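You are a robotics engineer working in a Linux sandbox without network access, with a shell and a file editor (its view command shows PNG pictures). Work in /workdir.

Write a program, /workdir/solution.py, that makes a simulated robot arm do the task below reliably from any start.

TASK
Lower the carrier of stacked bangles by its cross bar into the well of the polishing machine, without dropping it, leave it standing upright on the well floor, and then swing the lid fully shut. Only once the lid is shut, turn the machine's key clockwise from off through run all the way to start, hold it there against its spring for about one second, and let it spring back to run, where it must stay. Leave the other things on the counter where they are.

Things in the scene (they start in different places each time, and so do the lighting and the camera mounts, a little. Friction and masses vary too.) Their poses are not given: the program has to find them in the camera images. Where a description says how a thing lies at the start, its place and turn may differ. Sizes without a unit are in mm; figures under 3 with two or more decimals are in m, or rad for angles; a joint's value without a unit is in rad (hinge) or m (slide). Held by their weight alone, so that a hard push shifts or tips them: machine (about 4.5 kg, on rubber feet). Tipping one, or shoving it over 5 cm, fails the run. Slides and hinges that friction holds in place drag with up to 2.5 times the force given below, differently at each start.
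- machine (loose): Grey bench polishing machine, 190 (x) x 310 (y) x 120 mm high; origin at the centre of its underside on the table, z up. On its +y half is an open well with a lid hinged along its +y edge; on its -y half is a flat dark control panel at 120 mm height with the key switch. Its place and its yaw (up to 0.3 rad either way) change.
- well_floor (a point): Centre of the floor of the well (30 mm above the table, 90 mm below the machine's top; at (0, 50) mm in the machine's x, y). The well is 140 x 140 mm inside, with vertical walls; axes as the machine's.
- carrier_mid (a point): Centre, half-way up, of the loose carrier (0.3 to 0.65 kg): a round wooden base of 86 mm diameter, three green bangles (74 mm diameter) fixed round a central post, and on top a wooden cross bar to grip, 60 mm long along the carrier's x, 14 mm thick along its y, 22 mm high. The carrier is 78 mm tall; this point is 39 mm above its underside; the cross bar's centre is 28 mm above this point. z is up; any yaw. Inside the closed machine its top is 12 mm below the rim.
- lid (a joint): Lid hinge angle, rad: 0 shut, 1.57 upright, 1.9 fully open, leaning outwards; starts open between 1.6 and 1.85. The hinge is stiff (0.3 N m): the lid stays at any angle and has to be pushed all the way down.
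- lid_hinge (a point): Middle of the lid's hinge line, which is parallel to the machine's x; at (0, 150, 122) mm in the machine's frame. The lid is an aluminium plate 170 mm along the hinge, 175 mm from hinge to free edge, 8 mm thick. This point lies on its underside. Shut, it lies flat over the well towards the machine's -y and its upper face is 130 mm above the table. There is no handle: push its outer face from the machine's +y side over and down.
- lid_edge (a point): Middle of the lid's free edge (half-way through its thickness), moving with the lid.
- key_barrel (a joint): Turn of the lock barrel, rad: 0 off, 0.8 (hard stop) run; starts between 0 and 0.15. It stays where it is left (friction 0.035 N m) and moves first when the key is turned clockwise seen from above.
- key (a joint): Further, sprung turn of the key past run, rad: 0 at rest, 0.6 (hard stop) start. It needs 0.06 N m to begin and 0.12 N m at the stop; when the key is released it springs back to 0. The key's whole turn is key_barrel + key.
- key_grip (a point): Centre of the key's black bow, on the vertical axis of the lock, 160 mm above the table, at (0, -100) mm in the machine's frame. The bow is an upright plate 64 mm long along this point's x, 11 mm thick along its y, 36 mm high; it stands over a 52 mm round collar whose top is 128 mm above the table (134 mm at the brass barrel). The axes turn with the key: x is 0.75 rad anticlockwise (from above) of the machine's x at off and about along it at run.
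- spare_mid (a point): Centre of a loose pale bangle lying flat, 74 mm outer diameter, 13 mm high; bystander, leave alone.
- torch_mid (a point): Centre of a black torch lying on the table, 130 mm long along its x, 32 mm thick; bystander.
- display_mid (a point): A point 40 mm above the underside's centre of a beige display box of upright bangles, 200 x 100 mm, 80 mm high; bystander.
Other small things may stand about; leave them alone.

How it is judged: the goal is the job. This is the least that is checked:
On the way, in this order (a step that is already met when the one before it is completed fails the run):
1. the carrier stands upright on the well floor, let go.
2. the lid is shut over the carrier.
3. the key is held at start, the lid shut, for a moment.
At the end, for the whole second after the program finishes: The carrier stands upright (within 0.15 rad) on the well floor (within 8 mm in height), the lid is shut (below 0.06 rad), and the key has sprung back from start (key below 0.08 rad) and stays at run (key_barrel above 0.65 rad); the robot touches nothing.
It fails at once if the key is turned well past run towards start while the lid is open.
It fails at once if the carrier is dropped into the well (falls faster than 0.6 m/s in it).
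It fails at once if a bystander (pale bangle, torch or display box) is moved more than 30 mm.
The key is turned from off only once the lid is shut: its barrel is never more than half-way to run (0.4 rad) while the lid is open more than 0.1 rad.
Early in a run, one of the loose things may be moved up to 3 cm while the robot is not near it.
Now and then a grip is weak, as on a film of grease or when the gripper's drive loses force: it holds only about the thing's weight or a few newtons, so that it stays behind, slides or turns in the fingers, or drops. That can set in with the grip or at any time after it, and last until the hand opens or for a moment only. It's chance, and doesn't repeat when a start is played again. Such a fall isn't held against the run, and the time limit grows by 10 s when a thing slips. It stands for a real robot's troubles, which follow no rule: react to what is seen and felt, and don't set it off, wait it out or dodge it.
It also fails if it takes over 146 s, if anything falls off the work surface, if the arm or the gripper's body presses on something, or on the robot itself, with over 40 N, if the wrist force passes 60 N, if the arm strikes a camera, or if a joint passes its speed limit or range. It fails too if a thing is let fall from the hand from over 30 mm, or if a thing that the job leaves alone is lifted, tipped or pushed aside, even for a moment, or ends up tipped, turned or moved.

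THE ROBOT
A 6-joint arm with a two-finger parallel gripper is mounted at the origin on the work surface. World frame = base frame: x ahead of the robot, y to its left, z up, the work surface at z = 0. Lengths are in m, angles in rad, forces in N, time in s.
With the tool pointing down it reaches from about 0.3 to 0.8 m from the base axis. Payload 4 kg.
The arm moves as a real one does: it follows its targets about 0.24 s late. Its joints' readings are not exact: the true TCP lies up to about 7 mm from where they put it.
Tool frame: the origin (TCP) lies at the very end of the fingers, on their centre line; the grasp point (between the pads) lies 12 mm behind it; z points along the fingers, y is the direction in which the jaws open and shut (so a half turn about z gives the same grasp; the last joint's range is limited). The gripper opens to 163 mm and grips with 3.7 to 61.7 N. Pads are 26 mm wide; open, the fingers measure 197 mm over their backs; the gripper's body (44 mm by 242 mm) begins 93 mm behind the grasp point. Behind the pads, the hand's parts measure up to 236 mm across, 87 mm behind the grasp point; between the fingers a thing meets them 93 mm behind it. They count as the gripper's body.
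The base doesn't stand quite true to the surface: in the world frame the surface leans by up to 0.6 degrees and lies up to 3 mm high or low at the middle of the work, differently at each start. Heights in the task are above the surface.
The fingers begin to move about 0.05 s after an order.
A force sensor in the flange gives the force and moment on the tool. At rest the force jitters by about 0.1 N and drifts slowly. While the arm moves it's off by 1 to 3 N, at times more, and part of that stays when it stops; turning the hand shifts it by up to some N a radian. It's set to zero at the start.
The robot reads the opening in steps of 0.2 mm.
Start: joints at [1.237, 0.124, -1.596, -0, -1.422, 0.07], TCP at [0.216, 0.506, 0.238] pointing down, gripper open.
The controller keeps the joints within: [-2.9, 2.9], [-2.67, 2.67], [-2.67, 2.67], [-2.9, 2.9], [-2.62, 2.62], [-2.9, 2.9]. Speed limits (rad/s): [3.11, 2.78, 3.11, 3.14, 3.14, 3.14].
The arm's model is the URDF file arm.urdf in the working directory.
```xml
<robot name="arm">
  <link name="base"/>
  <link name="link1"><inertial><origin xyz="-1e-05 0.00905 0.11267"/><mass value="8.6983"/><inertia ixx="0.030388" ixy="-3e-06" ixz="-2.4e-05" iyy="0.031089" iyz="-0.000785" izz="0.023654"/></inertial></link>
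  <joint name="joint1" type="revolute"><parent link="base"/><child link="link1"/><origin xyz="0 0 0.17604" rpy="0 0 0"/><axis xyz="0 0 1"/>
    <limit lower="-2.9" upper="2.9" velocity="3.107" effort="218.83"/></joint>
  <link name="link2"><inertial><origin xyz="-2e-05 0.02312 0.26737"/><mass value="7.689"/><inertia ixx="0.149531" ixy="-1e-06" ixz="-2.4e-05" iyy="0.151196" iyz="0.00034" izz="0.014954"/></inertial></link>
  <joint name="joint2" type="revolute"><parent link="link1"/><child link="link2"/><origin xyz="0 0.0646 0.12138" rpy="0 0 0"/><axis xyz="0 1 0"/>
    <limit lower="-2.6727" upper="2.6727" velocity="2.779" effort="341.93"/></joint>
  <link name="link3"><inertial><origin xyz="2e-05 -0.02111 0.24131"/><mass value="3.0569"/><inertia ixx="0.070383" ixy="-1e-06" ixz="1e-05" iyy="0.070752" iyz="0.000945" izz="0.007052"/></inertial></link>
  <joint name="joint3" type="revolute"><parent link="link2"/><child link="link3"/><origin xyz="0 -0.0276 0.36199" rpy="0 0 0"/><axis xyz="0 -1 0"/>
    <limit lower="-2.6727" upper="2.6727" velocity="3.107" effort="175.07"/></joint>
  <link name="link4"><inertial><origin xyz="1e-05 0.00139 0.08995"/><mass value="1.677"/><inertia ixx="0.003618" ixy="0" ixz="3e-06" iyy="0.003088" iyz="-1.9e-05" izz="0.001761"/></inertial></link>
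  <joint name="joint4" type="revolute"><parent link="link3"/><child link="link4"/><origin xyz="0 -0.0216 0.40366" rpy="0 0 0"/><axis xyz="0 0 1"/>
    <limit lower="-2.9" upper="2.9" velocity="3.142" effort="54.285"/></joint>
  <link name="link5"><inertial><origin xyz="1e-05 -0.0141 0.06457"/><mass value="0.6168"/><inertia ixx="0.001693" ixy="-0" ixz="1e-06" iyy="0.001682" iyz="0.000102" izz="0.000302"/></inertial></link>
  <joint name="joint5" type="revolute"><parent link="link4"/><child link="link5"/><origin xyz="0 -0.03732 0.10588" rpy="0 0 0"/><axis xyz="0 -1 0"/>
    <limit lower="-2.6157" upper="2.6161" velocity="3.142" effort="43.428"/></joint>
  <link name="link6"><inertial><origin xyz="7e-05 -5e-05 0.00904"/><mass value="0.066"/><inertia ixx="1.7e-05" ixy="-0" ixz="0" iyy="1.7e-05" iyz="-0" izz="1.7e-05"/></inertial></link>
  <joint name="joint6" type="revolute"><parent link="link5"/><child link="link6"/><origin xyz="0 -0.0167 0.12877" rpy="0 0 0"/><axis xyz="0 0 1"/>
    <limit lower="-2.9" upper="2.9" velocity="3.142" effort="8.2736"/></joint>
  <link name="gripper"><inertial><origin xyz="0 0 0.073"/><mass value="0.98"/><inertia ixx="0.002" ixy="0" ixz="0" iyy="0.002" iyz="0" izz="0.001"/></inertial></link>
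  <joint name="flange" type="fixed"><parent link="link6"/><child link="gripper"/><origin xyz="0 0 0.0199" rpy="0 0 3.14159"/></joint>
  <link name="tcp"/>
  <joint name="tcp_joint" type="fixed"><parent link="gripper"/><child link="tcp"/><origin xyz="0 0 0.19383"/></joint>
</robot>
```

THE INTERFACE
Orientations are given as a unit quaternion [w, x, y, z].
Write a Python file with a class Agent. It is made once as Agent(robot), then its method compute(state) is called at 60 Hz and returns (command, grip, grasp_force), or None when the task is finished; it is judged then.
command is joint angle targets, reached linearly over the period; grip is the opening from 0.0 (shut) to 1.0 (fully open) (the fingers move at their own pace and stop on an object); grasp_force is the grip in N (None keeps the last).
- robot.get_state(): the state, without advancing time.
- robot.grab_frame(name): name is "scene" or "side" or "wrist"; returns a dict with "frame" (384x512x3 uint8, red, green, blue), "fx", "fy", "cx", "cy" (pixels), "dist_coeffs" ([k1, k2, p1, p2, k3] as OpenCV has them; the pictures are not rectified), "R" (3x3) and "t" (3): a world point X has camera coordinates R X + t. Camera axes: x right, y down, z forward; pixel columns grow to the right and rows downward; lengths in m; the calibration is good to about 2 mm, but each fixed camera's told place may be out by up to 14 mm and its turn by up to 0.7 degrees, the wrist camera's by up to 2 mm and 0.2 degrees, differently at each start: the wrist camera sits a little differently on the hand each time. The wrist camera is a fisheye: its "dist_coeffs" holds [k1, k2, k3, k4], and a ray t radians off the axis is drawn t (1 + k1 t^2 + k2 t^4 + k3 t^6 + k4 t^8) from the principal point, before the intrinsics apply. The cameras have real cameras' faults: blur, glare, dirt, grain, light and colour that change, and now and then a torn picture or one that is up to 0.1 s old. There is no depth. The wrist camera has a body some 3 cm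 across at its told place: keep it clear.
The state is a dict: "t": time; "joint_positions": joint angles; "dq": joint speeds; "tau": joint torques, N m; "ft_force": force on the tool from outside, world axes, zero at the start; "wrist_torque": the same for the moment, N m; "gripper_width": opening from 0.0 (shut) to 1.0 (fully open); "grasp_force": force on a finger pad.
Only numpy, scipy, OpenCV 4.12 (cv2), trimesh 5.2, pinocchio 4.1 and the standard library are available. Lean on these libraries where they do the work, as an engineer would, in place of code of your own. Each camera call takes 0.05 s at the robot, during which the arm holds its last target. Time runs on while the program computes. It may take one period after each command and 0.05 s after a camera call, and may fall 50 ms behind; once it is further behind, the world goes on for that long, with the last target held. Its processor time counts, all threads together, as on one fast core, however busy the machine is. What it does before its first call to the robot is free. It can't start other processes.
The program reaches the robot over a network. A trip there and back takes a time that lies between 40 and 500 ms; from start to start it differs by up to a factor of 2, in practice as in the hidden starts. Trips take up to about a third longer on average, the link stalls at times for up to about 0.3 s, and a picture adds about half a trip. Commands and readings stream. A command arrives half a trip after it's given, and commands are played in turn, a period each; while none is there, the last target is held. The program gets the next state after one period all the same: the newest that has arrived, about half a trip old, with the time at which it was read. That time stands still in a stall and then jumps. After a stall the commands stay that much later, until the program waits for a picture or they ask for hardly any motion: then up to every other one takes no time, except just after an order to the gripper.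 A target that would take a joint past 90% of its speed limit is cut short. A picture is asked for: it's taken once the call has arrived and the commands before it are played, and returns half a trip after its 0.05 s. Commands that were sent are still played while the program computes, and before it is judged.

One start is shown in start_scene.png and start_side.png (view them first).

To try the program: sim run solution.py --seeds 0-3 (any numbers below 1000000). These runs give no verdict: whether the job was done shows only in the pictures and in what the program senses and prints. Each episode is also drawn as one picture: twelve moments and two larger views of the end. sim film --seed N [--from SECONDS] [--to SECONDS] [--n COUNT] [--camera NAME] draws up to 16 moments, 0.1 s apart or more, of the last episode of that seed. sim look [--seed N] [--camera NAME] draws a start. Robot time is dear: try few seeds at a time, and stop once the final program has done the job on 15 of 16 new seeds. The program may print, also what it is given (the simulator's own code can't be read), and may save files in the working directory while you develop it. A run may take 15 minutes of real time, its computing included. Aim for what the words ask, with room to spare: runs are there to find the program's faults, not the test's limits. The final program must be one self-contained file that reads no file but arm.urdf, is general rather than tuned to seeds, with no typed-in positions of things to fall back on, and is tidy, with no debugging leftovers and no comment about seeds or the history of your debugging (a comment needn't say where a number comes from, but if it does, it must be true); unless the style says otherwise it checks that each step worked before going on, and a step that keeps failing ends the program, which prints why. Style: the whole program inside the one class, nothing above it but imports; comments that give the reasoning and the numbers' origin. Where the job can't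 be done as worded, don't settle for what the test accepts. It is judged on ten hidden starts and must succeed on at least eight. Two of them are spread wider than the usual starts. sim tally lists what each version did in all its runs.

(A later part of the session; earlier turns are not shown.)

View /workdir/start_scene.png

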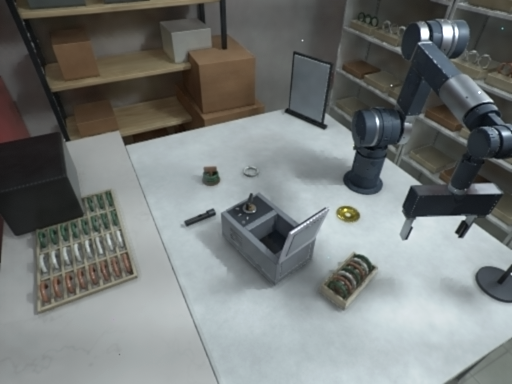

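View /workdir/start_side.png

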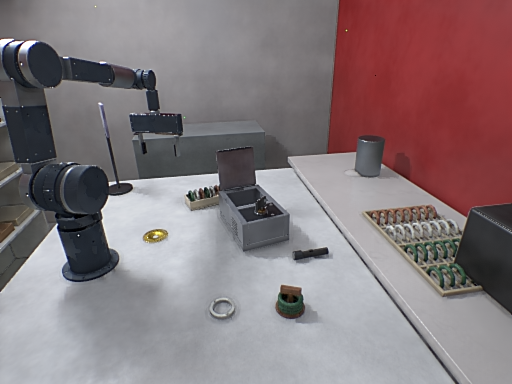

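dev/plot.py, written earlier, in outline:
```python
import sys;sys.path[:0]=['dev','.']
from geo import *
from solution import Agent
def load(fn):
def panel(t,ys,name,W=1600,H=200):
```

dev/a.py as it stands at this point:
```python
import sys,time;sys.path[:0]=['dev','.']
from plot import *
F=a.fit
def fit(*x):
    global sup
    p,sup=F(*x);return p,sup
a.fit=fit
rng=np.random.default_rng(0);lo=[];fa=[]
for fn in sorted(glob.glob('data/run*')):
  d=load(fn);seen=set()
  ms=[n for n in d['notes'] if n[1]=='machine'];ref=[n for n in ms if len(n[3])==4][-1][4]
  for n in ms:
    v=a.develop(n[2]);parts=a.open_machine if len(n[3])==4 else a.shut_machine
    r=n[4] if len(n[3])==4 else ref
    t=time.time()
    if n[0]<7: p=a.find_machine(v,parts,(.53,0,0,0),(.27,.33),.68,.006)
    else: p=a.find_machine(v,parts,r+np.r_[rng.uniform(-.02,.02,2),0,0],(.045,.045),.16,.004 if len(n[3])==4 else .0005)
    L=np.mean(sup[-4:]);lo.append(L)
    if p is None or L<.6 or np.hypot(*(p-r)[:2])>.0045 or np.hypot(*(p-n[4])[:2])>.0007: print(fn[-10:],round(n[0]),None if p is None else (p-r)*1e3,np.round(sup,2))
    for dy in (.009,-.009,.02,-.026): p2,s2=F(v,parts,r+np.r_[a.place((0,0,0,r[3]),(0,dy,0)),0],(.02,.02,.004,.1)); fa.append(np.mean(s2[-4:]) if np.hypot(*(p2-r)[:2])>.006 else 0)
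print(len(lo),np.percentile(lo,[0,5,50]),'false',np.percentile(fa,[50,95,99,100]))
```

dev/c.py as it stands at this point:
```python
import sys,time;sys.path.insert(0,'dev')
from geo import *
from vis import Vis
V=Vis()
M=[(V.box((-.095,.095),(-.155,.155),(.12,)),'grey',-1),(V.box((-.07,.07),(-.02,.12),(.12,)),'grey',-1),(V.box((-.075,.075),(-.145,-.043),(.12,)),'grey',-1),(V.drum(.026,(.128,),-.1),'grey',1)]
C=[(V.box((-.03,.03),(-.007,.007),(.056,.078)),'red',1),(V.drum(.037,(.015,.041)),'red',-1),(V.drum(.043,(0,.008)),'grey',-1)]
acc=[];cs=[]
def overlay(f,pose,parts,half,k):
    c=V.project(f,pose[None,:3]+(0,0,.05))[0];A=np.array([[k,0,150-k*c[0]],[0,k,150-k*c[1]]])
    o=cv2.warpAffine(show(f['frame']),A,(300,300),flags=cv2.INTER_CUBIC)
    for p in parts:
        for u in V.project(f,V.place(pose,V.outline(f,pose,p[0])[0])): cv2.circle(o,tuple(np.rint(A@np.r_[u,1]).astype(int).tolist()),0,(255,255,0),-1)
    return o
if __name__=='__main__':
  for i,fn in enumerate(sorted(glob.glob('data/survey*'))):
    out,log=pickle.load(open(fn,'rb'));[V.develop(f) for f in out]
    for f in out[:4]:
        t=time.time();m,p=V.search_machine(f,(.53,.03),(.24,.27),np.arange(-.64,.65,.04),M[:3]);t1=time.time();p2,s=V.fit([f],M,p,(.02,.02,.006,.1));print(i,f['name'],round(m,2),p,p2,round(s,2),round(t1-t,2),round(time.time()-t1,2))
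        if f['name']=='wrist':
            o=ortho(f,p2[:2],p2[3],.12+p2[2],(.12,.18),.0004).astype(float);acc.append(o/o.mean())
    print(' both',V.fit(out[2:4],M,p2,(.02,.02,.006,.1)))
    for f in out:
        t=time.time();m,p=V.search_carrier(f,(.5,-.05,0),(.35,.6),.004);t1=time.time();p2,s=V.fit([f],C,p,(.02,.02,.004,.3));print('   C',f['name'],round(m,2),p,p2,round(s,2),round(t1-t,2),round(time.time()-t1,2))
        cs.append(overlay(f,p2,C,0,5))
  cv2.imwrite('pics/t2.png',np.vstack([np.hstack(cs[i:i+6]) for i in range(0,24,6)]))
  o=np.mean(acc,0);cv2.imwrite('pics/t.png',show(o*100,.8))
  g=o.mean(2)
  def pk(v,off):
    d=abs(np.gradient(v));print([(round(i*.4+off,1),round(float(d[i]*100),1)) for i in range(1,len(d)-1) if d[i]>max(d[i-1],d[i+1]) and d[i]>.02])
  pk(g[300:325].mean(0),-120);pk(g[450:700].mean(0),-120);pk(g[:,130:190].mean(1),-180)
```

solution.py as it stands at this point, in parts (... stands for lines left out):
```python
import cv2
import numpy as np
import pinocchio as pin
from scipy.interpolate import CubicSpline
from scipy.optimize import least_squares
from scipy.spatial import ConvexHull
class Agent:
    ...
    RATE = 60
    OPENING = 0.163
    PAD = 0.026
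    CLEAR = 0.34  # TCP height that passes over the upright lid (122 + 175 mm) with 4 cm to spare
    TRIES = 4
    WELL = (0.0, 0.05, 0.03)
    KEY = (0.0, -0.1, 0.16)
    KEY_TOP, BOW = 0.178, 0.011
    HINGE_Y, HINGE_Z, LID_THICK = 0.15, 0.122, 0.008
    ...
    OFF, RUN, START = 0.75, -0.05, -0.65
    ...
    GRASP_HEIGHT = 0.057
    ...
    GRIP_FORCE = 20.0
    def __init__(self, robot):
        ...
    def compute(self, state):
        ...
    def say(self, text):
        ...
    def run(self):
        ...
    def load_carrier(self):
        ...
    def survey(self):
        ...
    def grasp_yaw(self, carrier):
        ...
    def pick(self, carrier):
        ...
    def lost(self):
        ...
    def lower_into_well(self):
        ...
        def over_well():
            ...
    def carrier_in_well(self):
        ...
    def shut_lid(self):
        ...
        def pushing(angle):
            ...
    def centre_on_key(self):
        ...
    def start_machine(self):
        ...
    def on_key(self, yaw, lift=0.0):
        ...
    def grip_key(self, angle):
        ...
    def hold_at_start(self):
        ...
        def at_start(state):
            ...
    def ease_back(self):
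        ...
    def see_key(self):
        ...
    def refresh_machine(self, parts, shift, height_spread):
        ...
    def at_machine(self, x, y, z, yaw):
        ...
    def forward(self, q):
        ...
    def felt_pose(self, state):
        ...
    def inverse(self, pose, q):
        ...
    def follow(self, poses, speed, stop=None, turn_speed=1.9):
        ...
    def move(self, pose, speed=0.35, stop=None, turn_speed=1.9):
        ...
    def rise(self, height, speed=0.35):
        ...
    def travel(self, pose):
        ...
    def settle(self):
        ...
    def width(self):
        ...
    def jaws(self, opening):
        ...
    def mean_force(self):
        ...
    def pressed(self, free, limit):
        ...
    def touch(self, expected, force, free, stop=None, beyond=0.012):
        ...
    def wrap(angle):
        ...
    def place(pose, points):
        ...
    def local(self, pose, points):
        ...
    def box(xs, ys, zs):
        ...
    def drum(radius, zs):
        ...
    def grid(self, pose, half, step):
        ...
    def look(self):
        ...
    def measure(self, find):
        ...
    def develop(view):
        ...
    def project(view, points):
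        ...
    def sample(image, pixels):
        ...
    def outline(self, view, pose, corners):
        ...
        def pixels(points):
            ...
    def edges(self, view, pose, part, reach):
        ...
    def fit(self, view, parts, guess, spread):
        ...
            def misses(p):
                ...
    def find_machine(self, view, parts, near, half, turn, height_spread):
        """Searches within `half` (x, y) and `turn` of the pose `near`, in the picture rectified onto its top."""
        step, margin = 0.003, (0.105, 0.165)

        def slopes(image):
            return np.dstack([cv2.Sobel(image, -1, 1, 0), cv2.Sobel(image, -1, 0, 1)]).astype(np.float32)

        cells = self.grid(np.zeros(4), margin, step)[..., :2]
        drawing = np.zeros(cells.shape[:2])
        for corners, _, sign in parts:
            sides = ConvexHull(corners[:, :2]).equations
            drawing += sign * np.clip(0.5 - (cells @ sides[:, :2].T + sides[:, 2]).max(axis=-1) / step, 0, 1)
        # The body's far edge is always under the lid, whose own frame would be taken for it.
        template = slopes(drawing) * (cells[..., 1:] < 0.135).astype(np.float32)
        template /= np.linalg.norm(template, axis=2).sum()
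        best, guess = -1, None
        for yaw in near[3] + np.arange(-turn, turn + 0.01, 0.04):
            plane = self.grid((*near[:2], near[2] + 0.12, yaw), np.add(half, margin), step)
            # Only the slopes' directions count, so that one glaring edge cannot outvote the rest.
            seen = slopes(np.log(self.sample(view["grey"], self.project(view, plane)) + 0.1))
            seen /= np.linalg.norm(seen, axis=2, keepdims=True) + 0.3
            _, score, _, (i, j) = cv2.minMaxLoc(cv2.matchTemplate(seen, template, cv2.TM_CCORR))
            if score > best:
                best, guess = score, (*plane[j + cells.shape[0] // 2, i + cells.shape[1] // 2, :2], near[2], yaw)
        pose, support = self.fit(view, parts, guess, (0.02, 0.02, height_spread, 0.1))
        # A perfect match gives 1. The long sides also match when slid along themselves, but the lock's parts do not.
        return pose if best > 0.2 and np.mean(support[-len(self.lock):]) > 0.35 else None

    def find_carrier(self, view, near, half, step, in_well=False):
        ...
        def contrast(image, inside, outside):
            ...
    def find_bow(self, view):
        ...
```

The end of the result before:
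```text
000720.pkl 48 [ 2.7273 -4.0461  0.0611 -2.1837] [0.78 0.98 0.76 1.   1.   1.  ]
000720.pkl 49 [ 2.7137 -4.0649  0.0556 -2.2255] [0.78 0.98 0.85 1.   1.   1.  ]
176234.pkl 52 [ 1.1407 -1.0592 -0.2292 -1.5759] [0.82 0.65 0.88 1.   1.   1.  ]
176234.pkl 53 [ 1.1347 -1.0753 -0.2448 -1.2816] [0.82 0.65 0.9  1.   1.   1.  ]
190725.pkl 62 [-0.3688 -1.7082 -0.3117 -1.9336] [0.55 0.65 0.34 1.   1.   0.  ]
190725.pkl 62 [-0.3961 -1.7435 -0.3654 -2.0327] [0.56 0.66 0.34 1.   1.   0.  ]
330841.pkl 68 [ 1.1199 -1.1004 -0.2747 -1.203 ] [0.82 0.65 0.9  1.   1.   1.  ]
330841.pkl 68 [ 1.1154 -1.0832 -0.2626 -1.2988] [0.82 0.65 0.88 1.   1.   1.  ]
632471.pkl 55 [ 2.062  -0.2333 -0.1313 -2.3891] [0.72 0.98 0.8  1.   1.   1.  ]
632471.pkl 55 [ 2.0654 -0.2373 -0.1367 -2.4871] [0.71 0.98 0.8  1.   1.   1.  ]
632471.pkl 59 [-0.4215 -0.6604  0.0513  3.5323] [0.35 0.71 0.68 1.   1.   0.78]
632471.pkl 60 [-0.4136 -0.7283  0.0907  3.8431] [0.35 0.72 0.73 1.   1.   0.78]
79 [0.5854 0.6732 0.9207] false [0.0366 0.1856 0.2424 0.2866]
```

```bash
cd /workdir; sed -i 's/len(self.lock):\]) > 0.35/len(self.lock):]) > 0.4/' solution.py; cat > dev/a.py <<'E'
import sys,time;sys.path[:0]=['dev','.']
from plot import *
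d=load('data/run_1799215176234.pkl');ms=[n for n in d['notes'] if n[1]=='machine'];n=ms[-1];v=a.develop(n[2])
p=a.find_machine(v,a.shut_machine,n[4],(.015,.015),.16,.0005);print(n[4],p)
ims=[]
for q in(n[4],p):
    o=show(ortho(n[2],a.place(q,(0,-.08,0)),q[3],.12+q[2],(.11,.1),.0003)).copy()
    for part in a.shut_machine:
        for u in a.outline(v,q,part[0])[0]: cv2.circle(o,tuple(np.rint((u[:2]+(.11,.18))/.0003).astype(int).tolist()),1,(255,255,0),-1)
    ims.append(o)
cv2.imwrite('pics/t.png',np.hstack(ims))
for fn in sorted(glob.glob('data/run*'))[:8]:
  d=load(fn);k=(abs(d['w']-11)<1.5)&(d['gf']>15);i=np.argmax(k);print(fn,np.abs(d['F'][k]-d['F'][i-20]).max(0).round(1))
E
python dev/a.py
```

View /workdir/pics/t.png

```text
[ 0.5684  0.0258  0.0075 -0.2334] [ 0.5683  0.0258  0.008  -0.2332]
data/run_1799214770893.pkl [ 3.8 13.9  3.2]
data/run_1799214996327.pkl [4.  3.3 2.4]
data/run_1799214997629.pkl [ 3.  11.   1.8]
data/run_1799215000720.pkl [3.3 8.5 3.5]
data/run_1799215176234.pkl [2.7 7.2 1.5]
data/run_1799215180019.pkl [2.2 9.1 1.4]
data/run_1799215180833.pkl [ 2.7 10.6  2.9]
data/run_1799215190725.pkl [2.4 9.4 2.9]
```

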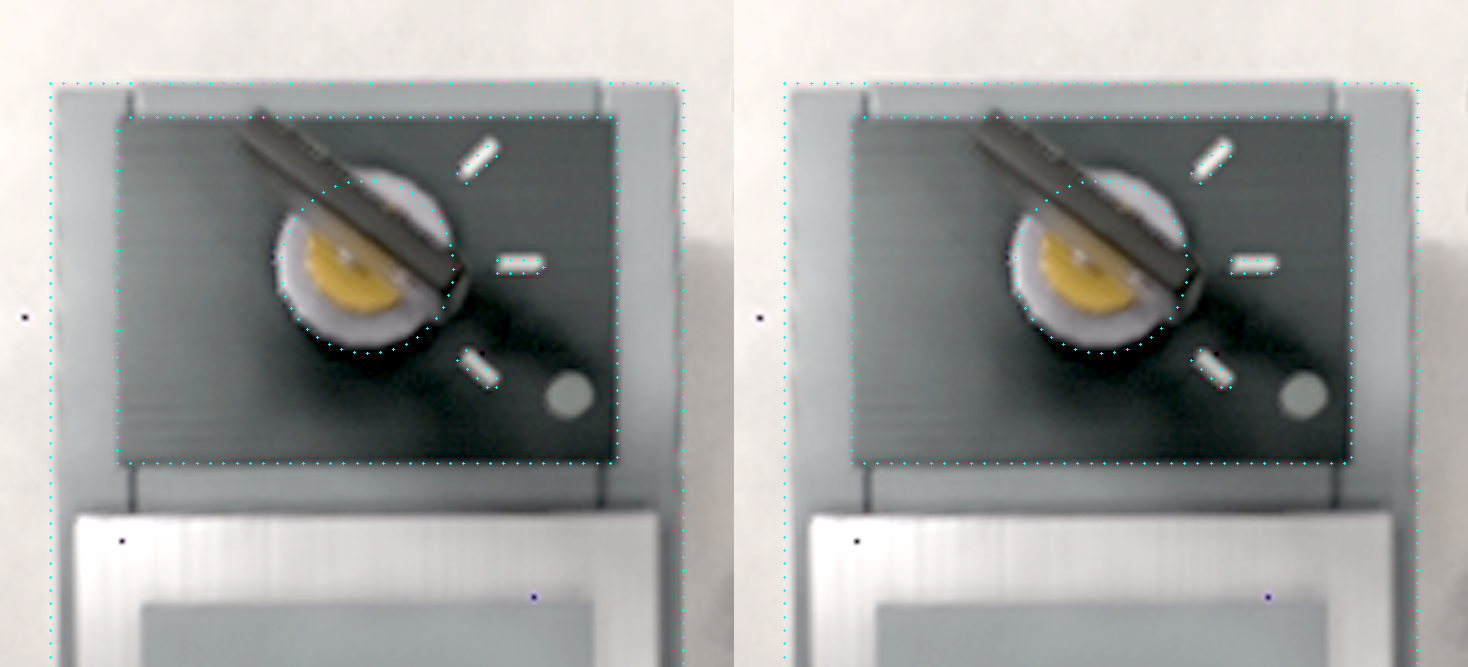

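```bash
cd /workdir; awk 'length>120' solution.py; sim run solution.py --seeds 106; sim run solution.py --seeds 200-203
```

```text
seed 106: ran (72.58 s, 0.87 s of it while the program computed)
  peaks (forces smoothed over 0.04 s; joint_speed as a share of its limit): {'wrist_N': 19.44, 'joint_speed': 0.6}
  printed:
      31.3 s  carrier set down +4.8 mm from the expected height
      34.7 s  the carrier stands in the well
      46.9 s  lid shut, +0.2 mm from the expected height
      66.9 s  key held at start for 1.13 s
      70.9 s  the key stands -0.01 rad from run
      70.9 s  done
seed 106 drawn, picture: /workdir/pics/film_25_106.png
1 run
seed 200: ran (70.47 s, 0.88 s of it while the program computed)
  peaks (forces smoothed over 0.04 s; joint_speed as a share of its limit): {'wrist_N': 16.92, 'joint_speed': 0.57}
  printed:
      31.2 s  carrier set down +1.1 mm from the expected height
      34.6 s  the carrier stands in the well
      46.0 s  lid shut, +0.6 mm from the expected height
      65.2 s  key held at start for 1.13 s
      68.9 s  the key stands -0.00 rad from run
      68.9 s  done
seed 201: ran (82.48 s, 0.86 s of it while the program computed)
  peaks (forces smoothed over 0.04 s; joint_speed as a share of its limit): {'wrist_N': 17.27, 'joint_speed': 0.6}
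  printed:
      35.9 s  carrier set down +1.6 mm from the expected height
      39.9 s  the carrier stands in the well
      53.0 s  lid shut, +0.8 mm from the expected height
      76.0 s  key held at start for 1.13 s
      80.7 s  the key stands -0.00 rad from run
      80.7 s  done
seed 202: ran (73.9 s, 0.94 s of it while the program computed)
  peaks (forces smoothed over 0.04 s; joint_speed as a share of its limit): {'wrist_N': 16.3, 'joint_speed': 0.6}
  printed:
      32.5 s  carrier set down +3.2 mm from the expected height
      36.0 s  the carrier stands in the well
      47.9 s  lid shut, +1.3 mm from the expected height
      68.2 s  key held at start for 1.13 s
      72.2 s  the key stands +0.01 rad from run
      72.2 s  done
seed 203: ran (72.98 s, 0.98 s of it while the program computed)
  peaks (forces smoothed over 0.04 s; joint_speed as a share of its limit): {'wrist_N': 17.7, 'joint_speed': 0.6}
  printed:
      32.3 s  carrier set down -1.1 mm from the expected height
      35.8 s  the carrier stands in the well
      47.2 s  lid shut, +2.6 mm from the expected height
      67.3 s  key held at start for 1.13 s
      71.3 s  the key stands -0.02 rad from run
      71.3 s  done
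seed 200 drawn, picture: /workdir/pics/film_29_200.png
seed 201 drawn, picture: /workdir/pics/film_29_201.png
seed 202 drawn, picture: /workdir/pics/film_29_202.png
seed 203 drawn, picture: /workdir/pics/film_29_203.png
4 run
```

```bash
cd /workdir; sim run solution.py --seeds 204-207; sim run solution.py --seeds 208-211
```

```text
seed 204: ran (81.78 s, 0.94 s of it while the program computed)
  peaks (forces smoothed over 0.04 s; joint_speed as a share of its limit): {'wrist_N': 23.59, 'joint_speed': 0.6}
  printed:
      37.5 s  carrier set down +5.1 mm from the expected height
      41.5 s  the carrier stands in the well
      53.6 s  lid shut, +0.8 mm from the expected height
      75.5 s  key held at start for 1.13 s
      80.0 s  the key stands +0.02 rad from run
      80.0 s  done
seed 205: ran (71.63 s, 0.95 s of it while the program computed)
  peaks (forces smoothed over 0.04 s; joint_speed as a share of its limit): {'wrist_N': 19.17, 'joint_speed': 0.6}
  printed:
      30.9 s  carrier set down +0.9 mm from the expected height
      34.3 s  the carrier stands in the well
      46.4 s  lid shut, +0.1 mm from the expected height
      66.2 s  key held at start for 1.13 s
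      70.0 s  the key stands +0.02 rad from run
      70.0 s  done
seed 206: ran (78.83 s, 0.92 s of it while the program computed)
  peaks (forces smoothed over 0.04 s; joint_speed as a share of its limit): {'wrist_N': 17.05, 'joint_speed': 0.6}
  printed:
      34.8 s  carrier set down +5.0 mm from the expected height
      38.6 s  the carrier stands in the well
      51.1 s  lid shut, +0.8 mm from the expected height
      72.7 s  key held at start for 1.13 s
      77.1 s  the key stands +0.00 rad from run
      77.1 s  done
seed 207: ran (73.92 s, 0.95 s of it while the program computed)
  peaks (forces smoothed over 0.04 s; joint_speed as a share of its limit): {'wrist_N': 16.32, 'joint_speed': 0.6}
  printed:
      34.1 s  carrier set down +4.3 mm from the expected height
      37.4 s  the carrier stands in the well
      49.1 s  lid shut, +0.0 mm from the expected height
      68.5 s  key held at start for 1.12 s
      72.3 s  the key stands +0.00 rad from run
      72.3 s  done
seed 204 drawn, picture: /workdir/pics/film_33_204.png
seed 205 drawn, picture: /workdir/pics/film_33_205.png
seed 206 drawn, picture: /workdir/pics/film_33_206.png
seed 207 drawn, picture: /workdir/pics/film_33_207.png
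4 run
seed 208: ran (77.79 s, 0.78 s of it while the program computed)
  peaks (forces smoothed over 0.04 s; joint_speed as a share of its limit): {'wrist_N': 18.53, 'joint_speed': 0.6}
  printed:
      33.6 s  carrier set down +1.8 mm from the expected height
      37.3 s  the carrier stands in the well
      50.2 s  lid shut, -0.9 mm from the expected height
      71.8 s  key held at start for 1.12 s
      76.1 s  the key stands +0.01 rad from run
      76.1 s  done
seed 209: ran (82.83 s, 0.94 s of it while the program computed)
  peaks (forces smoothed over 0.04 s; joint_speed as a share of its limit): {'wrist_N': 20.89, 'joint_speed': 0.6}
  printed:
      36.1 s  carrier set down -0.6 mm from the expected height
      40.2 s  the carrier stands in the well
      53.5 s  lid shut, -0.8 mm from the expected height
      76.3 s  key held at start for 1.13 s
      81.0 s  the key stands -0.01 rad from run
      81.0 s  done
seed 210: ran (75.98 s, 0.82 s of it while the program computed)
  peaks (forces smoothed over 0.04 s; joint_speed as a share of its limit): {'wrist_N': 19.03, 'joint_speed': 0.59}
  printed:
      33.5 s  carrier set down -2.5 mm from the expected height
      37.2 s  the carrier stands in the well
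      49.6 s  lid shut, -0.2 mm from the expected height
      70.2 s  key held at start for 1.13 s
      74.3 s  the key stands -0.00 rad from run
      74.3 s  done
seed 211: ran (71.16 s, 1.19 s of it while the program computed)
  peaks (forces smoothed over 0.04 s; joint_speed as a share of its limit): {'wrist_N': 20.1, 'joint_speed': 0.6}
  printed:
      31.0 s  carrier set down +2.1 mm from the expected height
      34.4 s  the carrier stands in the well
      46.2 s  lid shut, +0.3 mm from the expected height
      65.8 s  key held at start for 1.13 s
      69.6 s  the key stands -0.00 rad from run
      69.6 s  done
seed 208 drawn, picture: /workdir/pics/film_37_208.png
seed 209 drawn, picture: /workdir/pics/film_37_209.png
seed 210 drawn, picture: /workdir/pics/film_37_210.png
seed 211 drawn, picture: /workdir/pics/film_37_211.png
4 run
```

```bash
cd /workdir; sim run solution.py --seeds 212-215; sim tally; python - <<'E'
import cv2,glob,numpy as np
ims=[]
for s in range(200,216):
    im=cv2.imread(sorted(glob.glob(f'pics/film_*_{s}.png'))[-1])
    t=np.hstack([im[:225,:300],im[450:675,900:],cv2.resize(im[790:940,130:380],(375,225))]);cv2.putText(t,str(s),(610,20),0,.6,(0,0,255),2);ims.append(t)
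cv2.imwrite('pics/t.png',np.hstack([np.vstack(ims[:8]),np.vstack(ims[8:])]))
E
```

View /workdir/pics/t.png

```text
seed 212: ran (77.83 s, 1.36 s of it while the program computed)
  peaks (forces smoothed over 0.04 s; joint_speed as a share of its limit): {'wrist_N': 21.02, 'joint_speed': 0.6}
  printed:
      34.3 s  carrier set down -0.8 mm from the expected height
      38.1 s  the carrier stands in the well
      50.8 s  lid shut, -1.2 mm from the expected height
      71.9 s  key held at start for 1.13 s
      76.1 s  the key stands -0.03 rad from run
      76.1 s  done
seed 213: ran (71.17 s, 0.92 s of it while the program computed)
  peaks (forces smoothed over 0.04 s; joint_speed as a share of its limit): {'wrist_N': 18.89, 'joint_speed': 0.6}
  printed:
      31.8 s  carrier set down +0.6 mm from the expected height
      35.1 s  the carrier stands in the well
      46.7 s  lid shut, +0.5 mm from the expected height
      65.9 s  key held at start for 1.13 s
      69.6 s  the key stands -0.00 rad from run
      69.6 s  done
seed 214: ran (75.61 s, 1.08 s of it while the program computed)
  peaks (forces smoothed over 0.04 s; joint_speed as a share of its limit): {'wrist_N': 20.0, 'joint_speed': 0.6}
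  printed:
      32.9 s  carrier set down +0.2 mm from the expected height
      36.4 s  the carrier stands in the well
      48.0 s  lid shut, +1.8 mm from the expected height
      70.0 s  key held at start for 1.12 s
      74.0 s  the key stands -0.02 rad from run
      74.0 s  done
seed 215: ran (76.08 s, 1.02 s of it while the program computed)
  peaks (forces smoothed over 0.04 s; joint_speed as a share of its limit): {'wrist_N': 15.02, 'joint_speed': 0.6}
  printed:
      34.0 s  carrier set down -2.3 mm from the expected height
      37.8 s  the carrier stands in the well
      49.9 s  lid shut, +0.9 mm from the expected height
      70.3 s  key held at start for 1.13 s
      74.4 s  the key stands -0.00 rad from run
      74.4 s  done
seed 212 drawn, picture: /workdir/pics/film_41_212.png
seed 213 drawn, picture: /workdir/pics/film_41_213.png
seed 214 drawn, picture: /workdir/pics/film_41_214.png
seed 215 drawn, picture: /workdir/pics/film_41_215.png
4 run
version 1, dev/probe.py: 1 runs, on seeds 0; peak wrist force 0 N, highest fall 0 mm, largest shift of a thing to be left alone 0 mm
version 2, dev/survey.py: 4 runs, on seeds 0-3; peak wrist force 1 N, highest fall 0 mm, largest shift of a thing to be left alone 0 mm
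version 3, dev/rec.py: 1 runs, on seeds 0; peak wrist force 35 N, highest fall 0 mm, largest shift of a thing to be left alone 0 mm
version 4, dev/rec.py: 3 runs, on seeds 1-3; peak wrist force 24 N, highest fall 0 mm, largest shift of a thing to be left alone 0 mm
version 5, dev/rec.py: 4 runs, on seeds 4-7; peak wrist force 21 N, highest fall 0 mm, largest shift of a thing to be left alone 0 mm
version 6, dev/inj_a.py: 1 runs, on seeds 4; peak wrist force 18 N, highest fall 117 mm, largest shift of a thing to be left alone 0 mm
version 7, dev/inj_b.py: 1 runs, on seeds 7; peak wrist force 18 N, highest fall 120 mm, largest shift of a thing to be left alone 0 mm
version 8, solution.py: 8 runs, on seeds 100-107; peak wrist force 60 N, highest fall 0 mm, largest shift of a thing to be left alone 0 mm
version 9, dev/rec.py: 1 runs, on seeds 106; peak wrist force 19 N, highest fall 0 mm, largest shift of a thing to be left alone 0 mm
version 10, solution.py as it stands: 17 runs, on seeds 106,200-215; peak wrist force 24 N, highest fall 0 mm, largest shift of a thing to be left alone 0 mm
```

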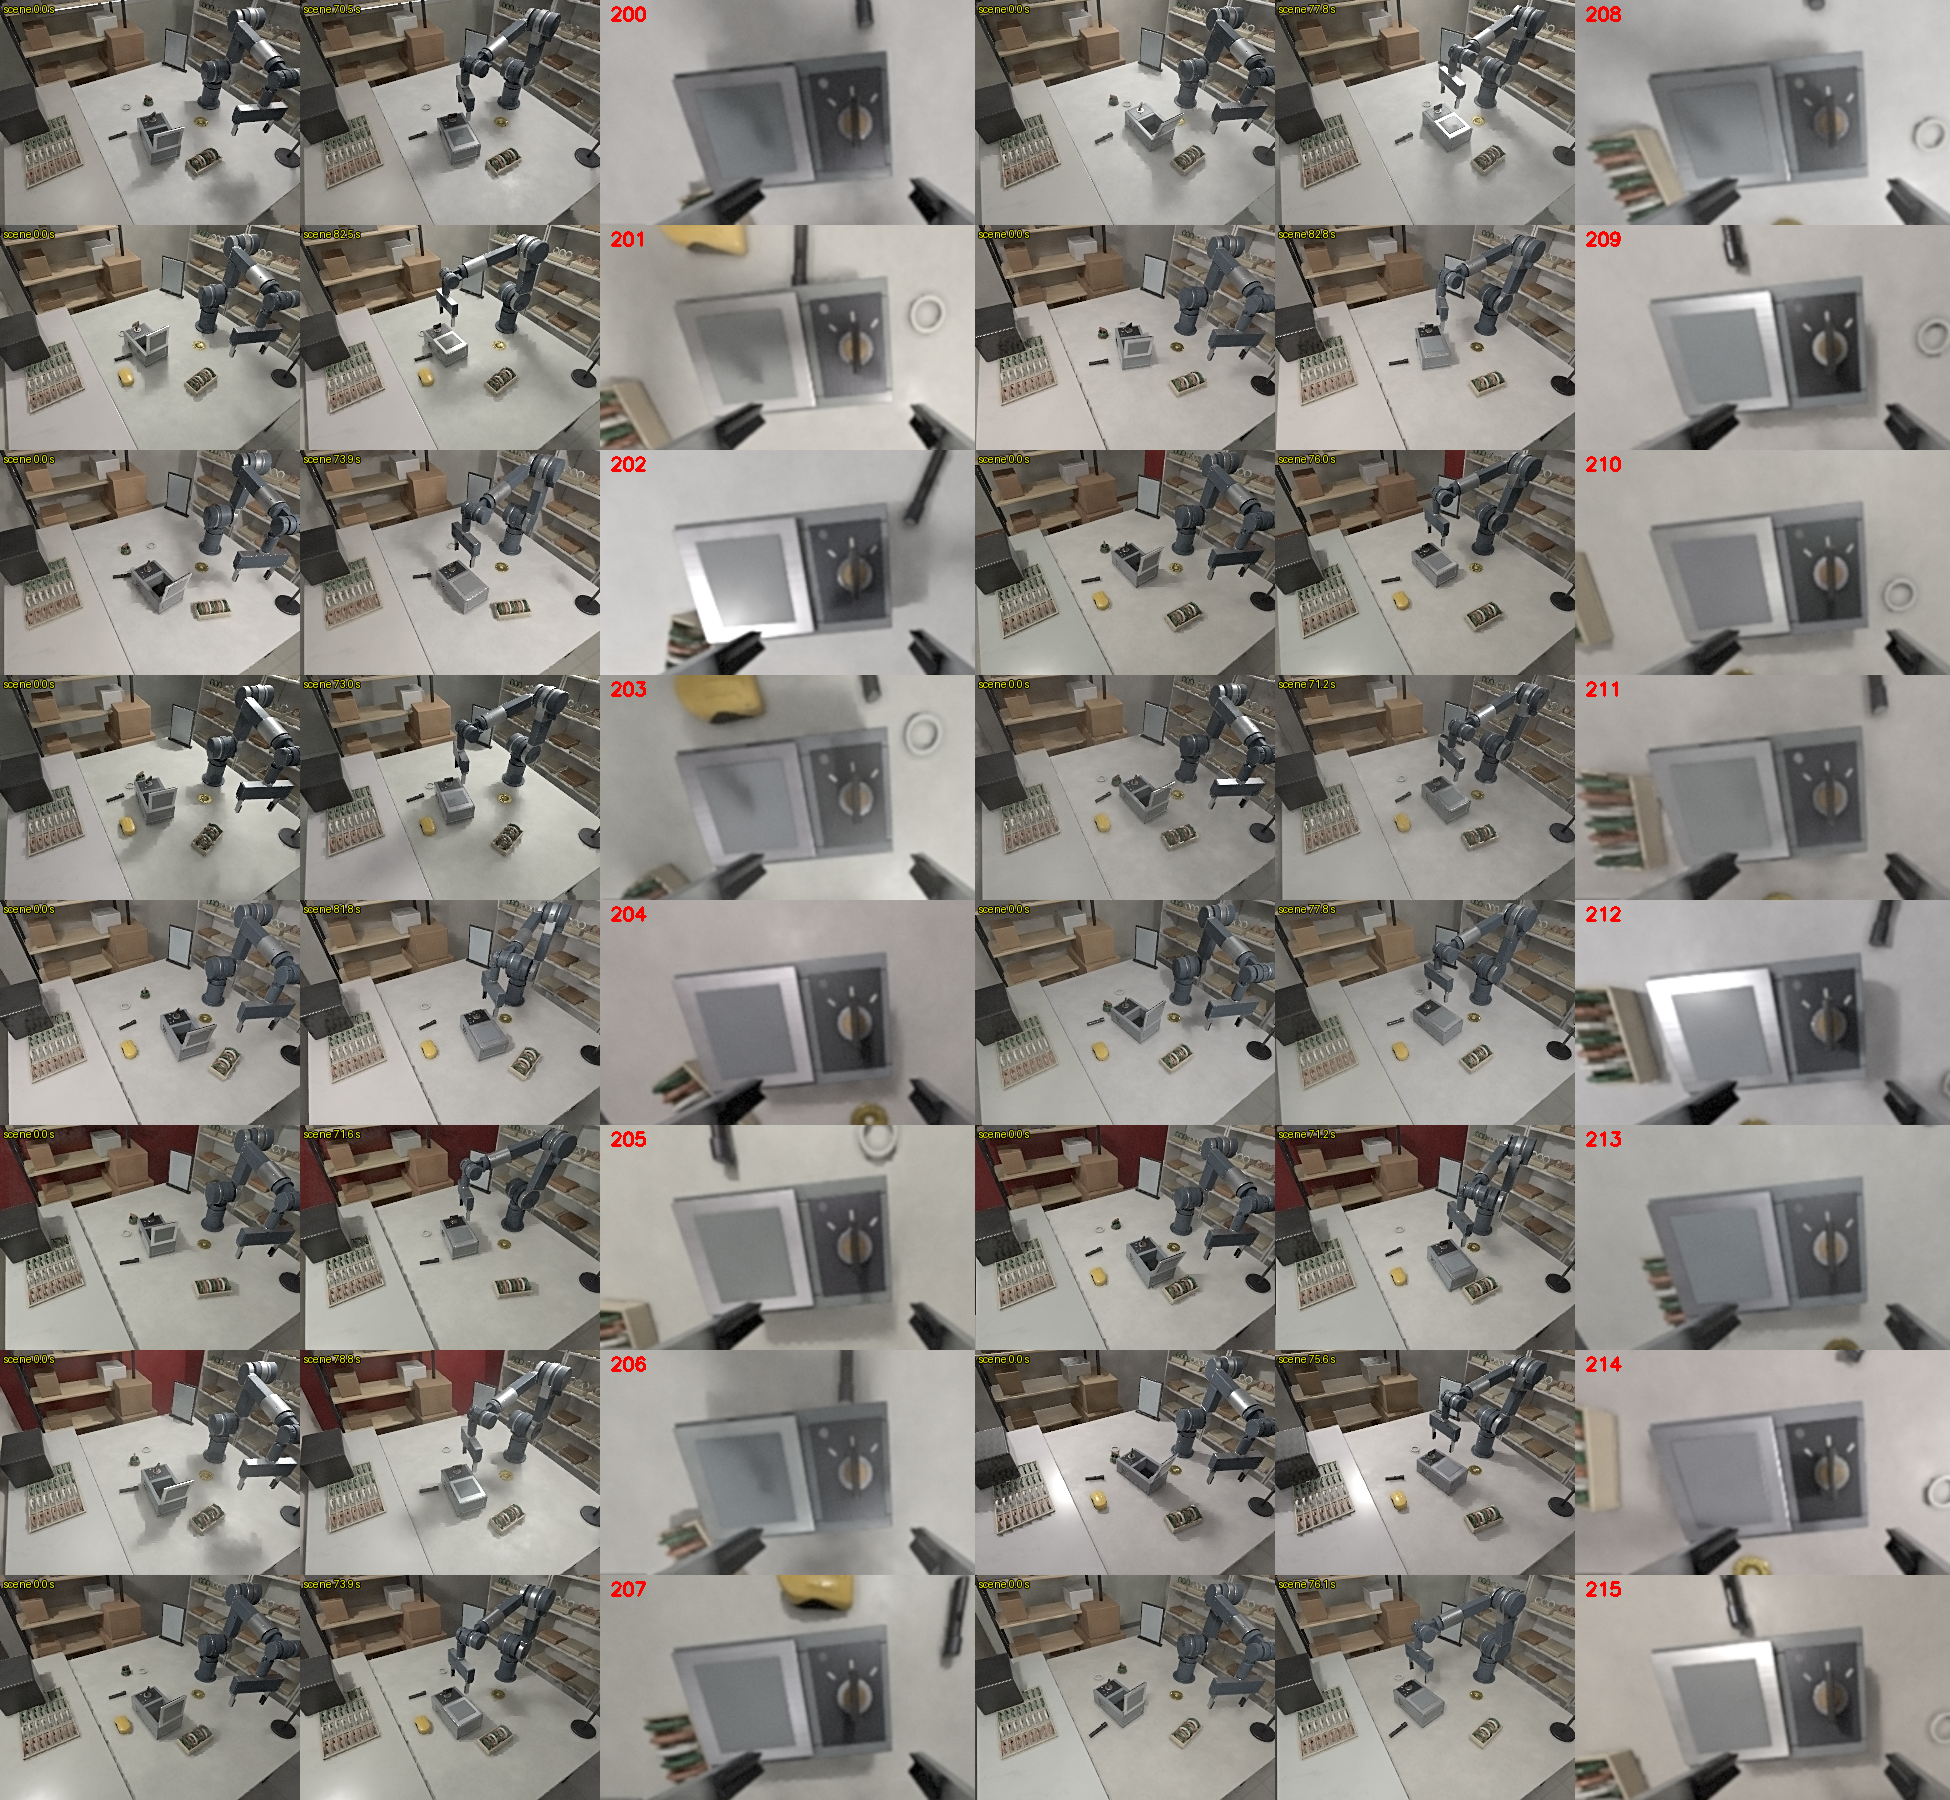

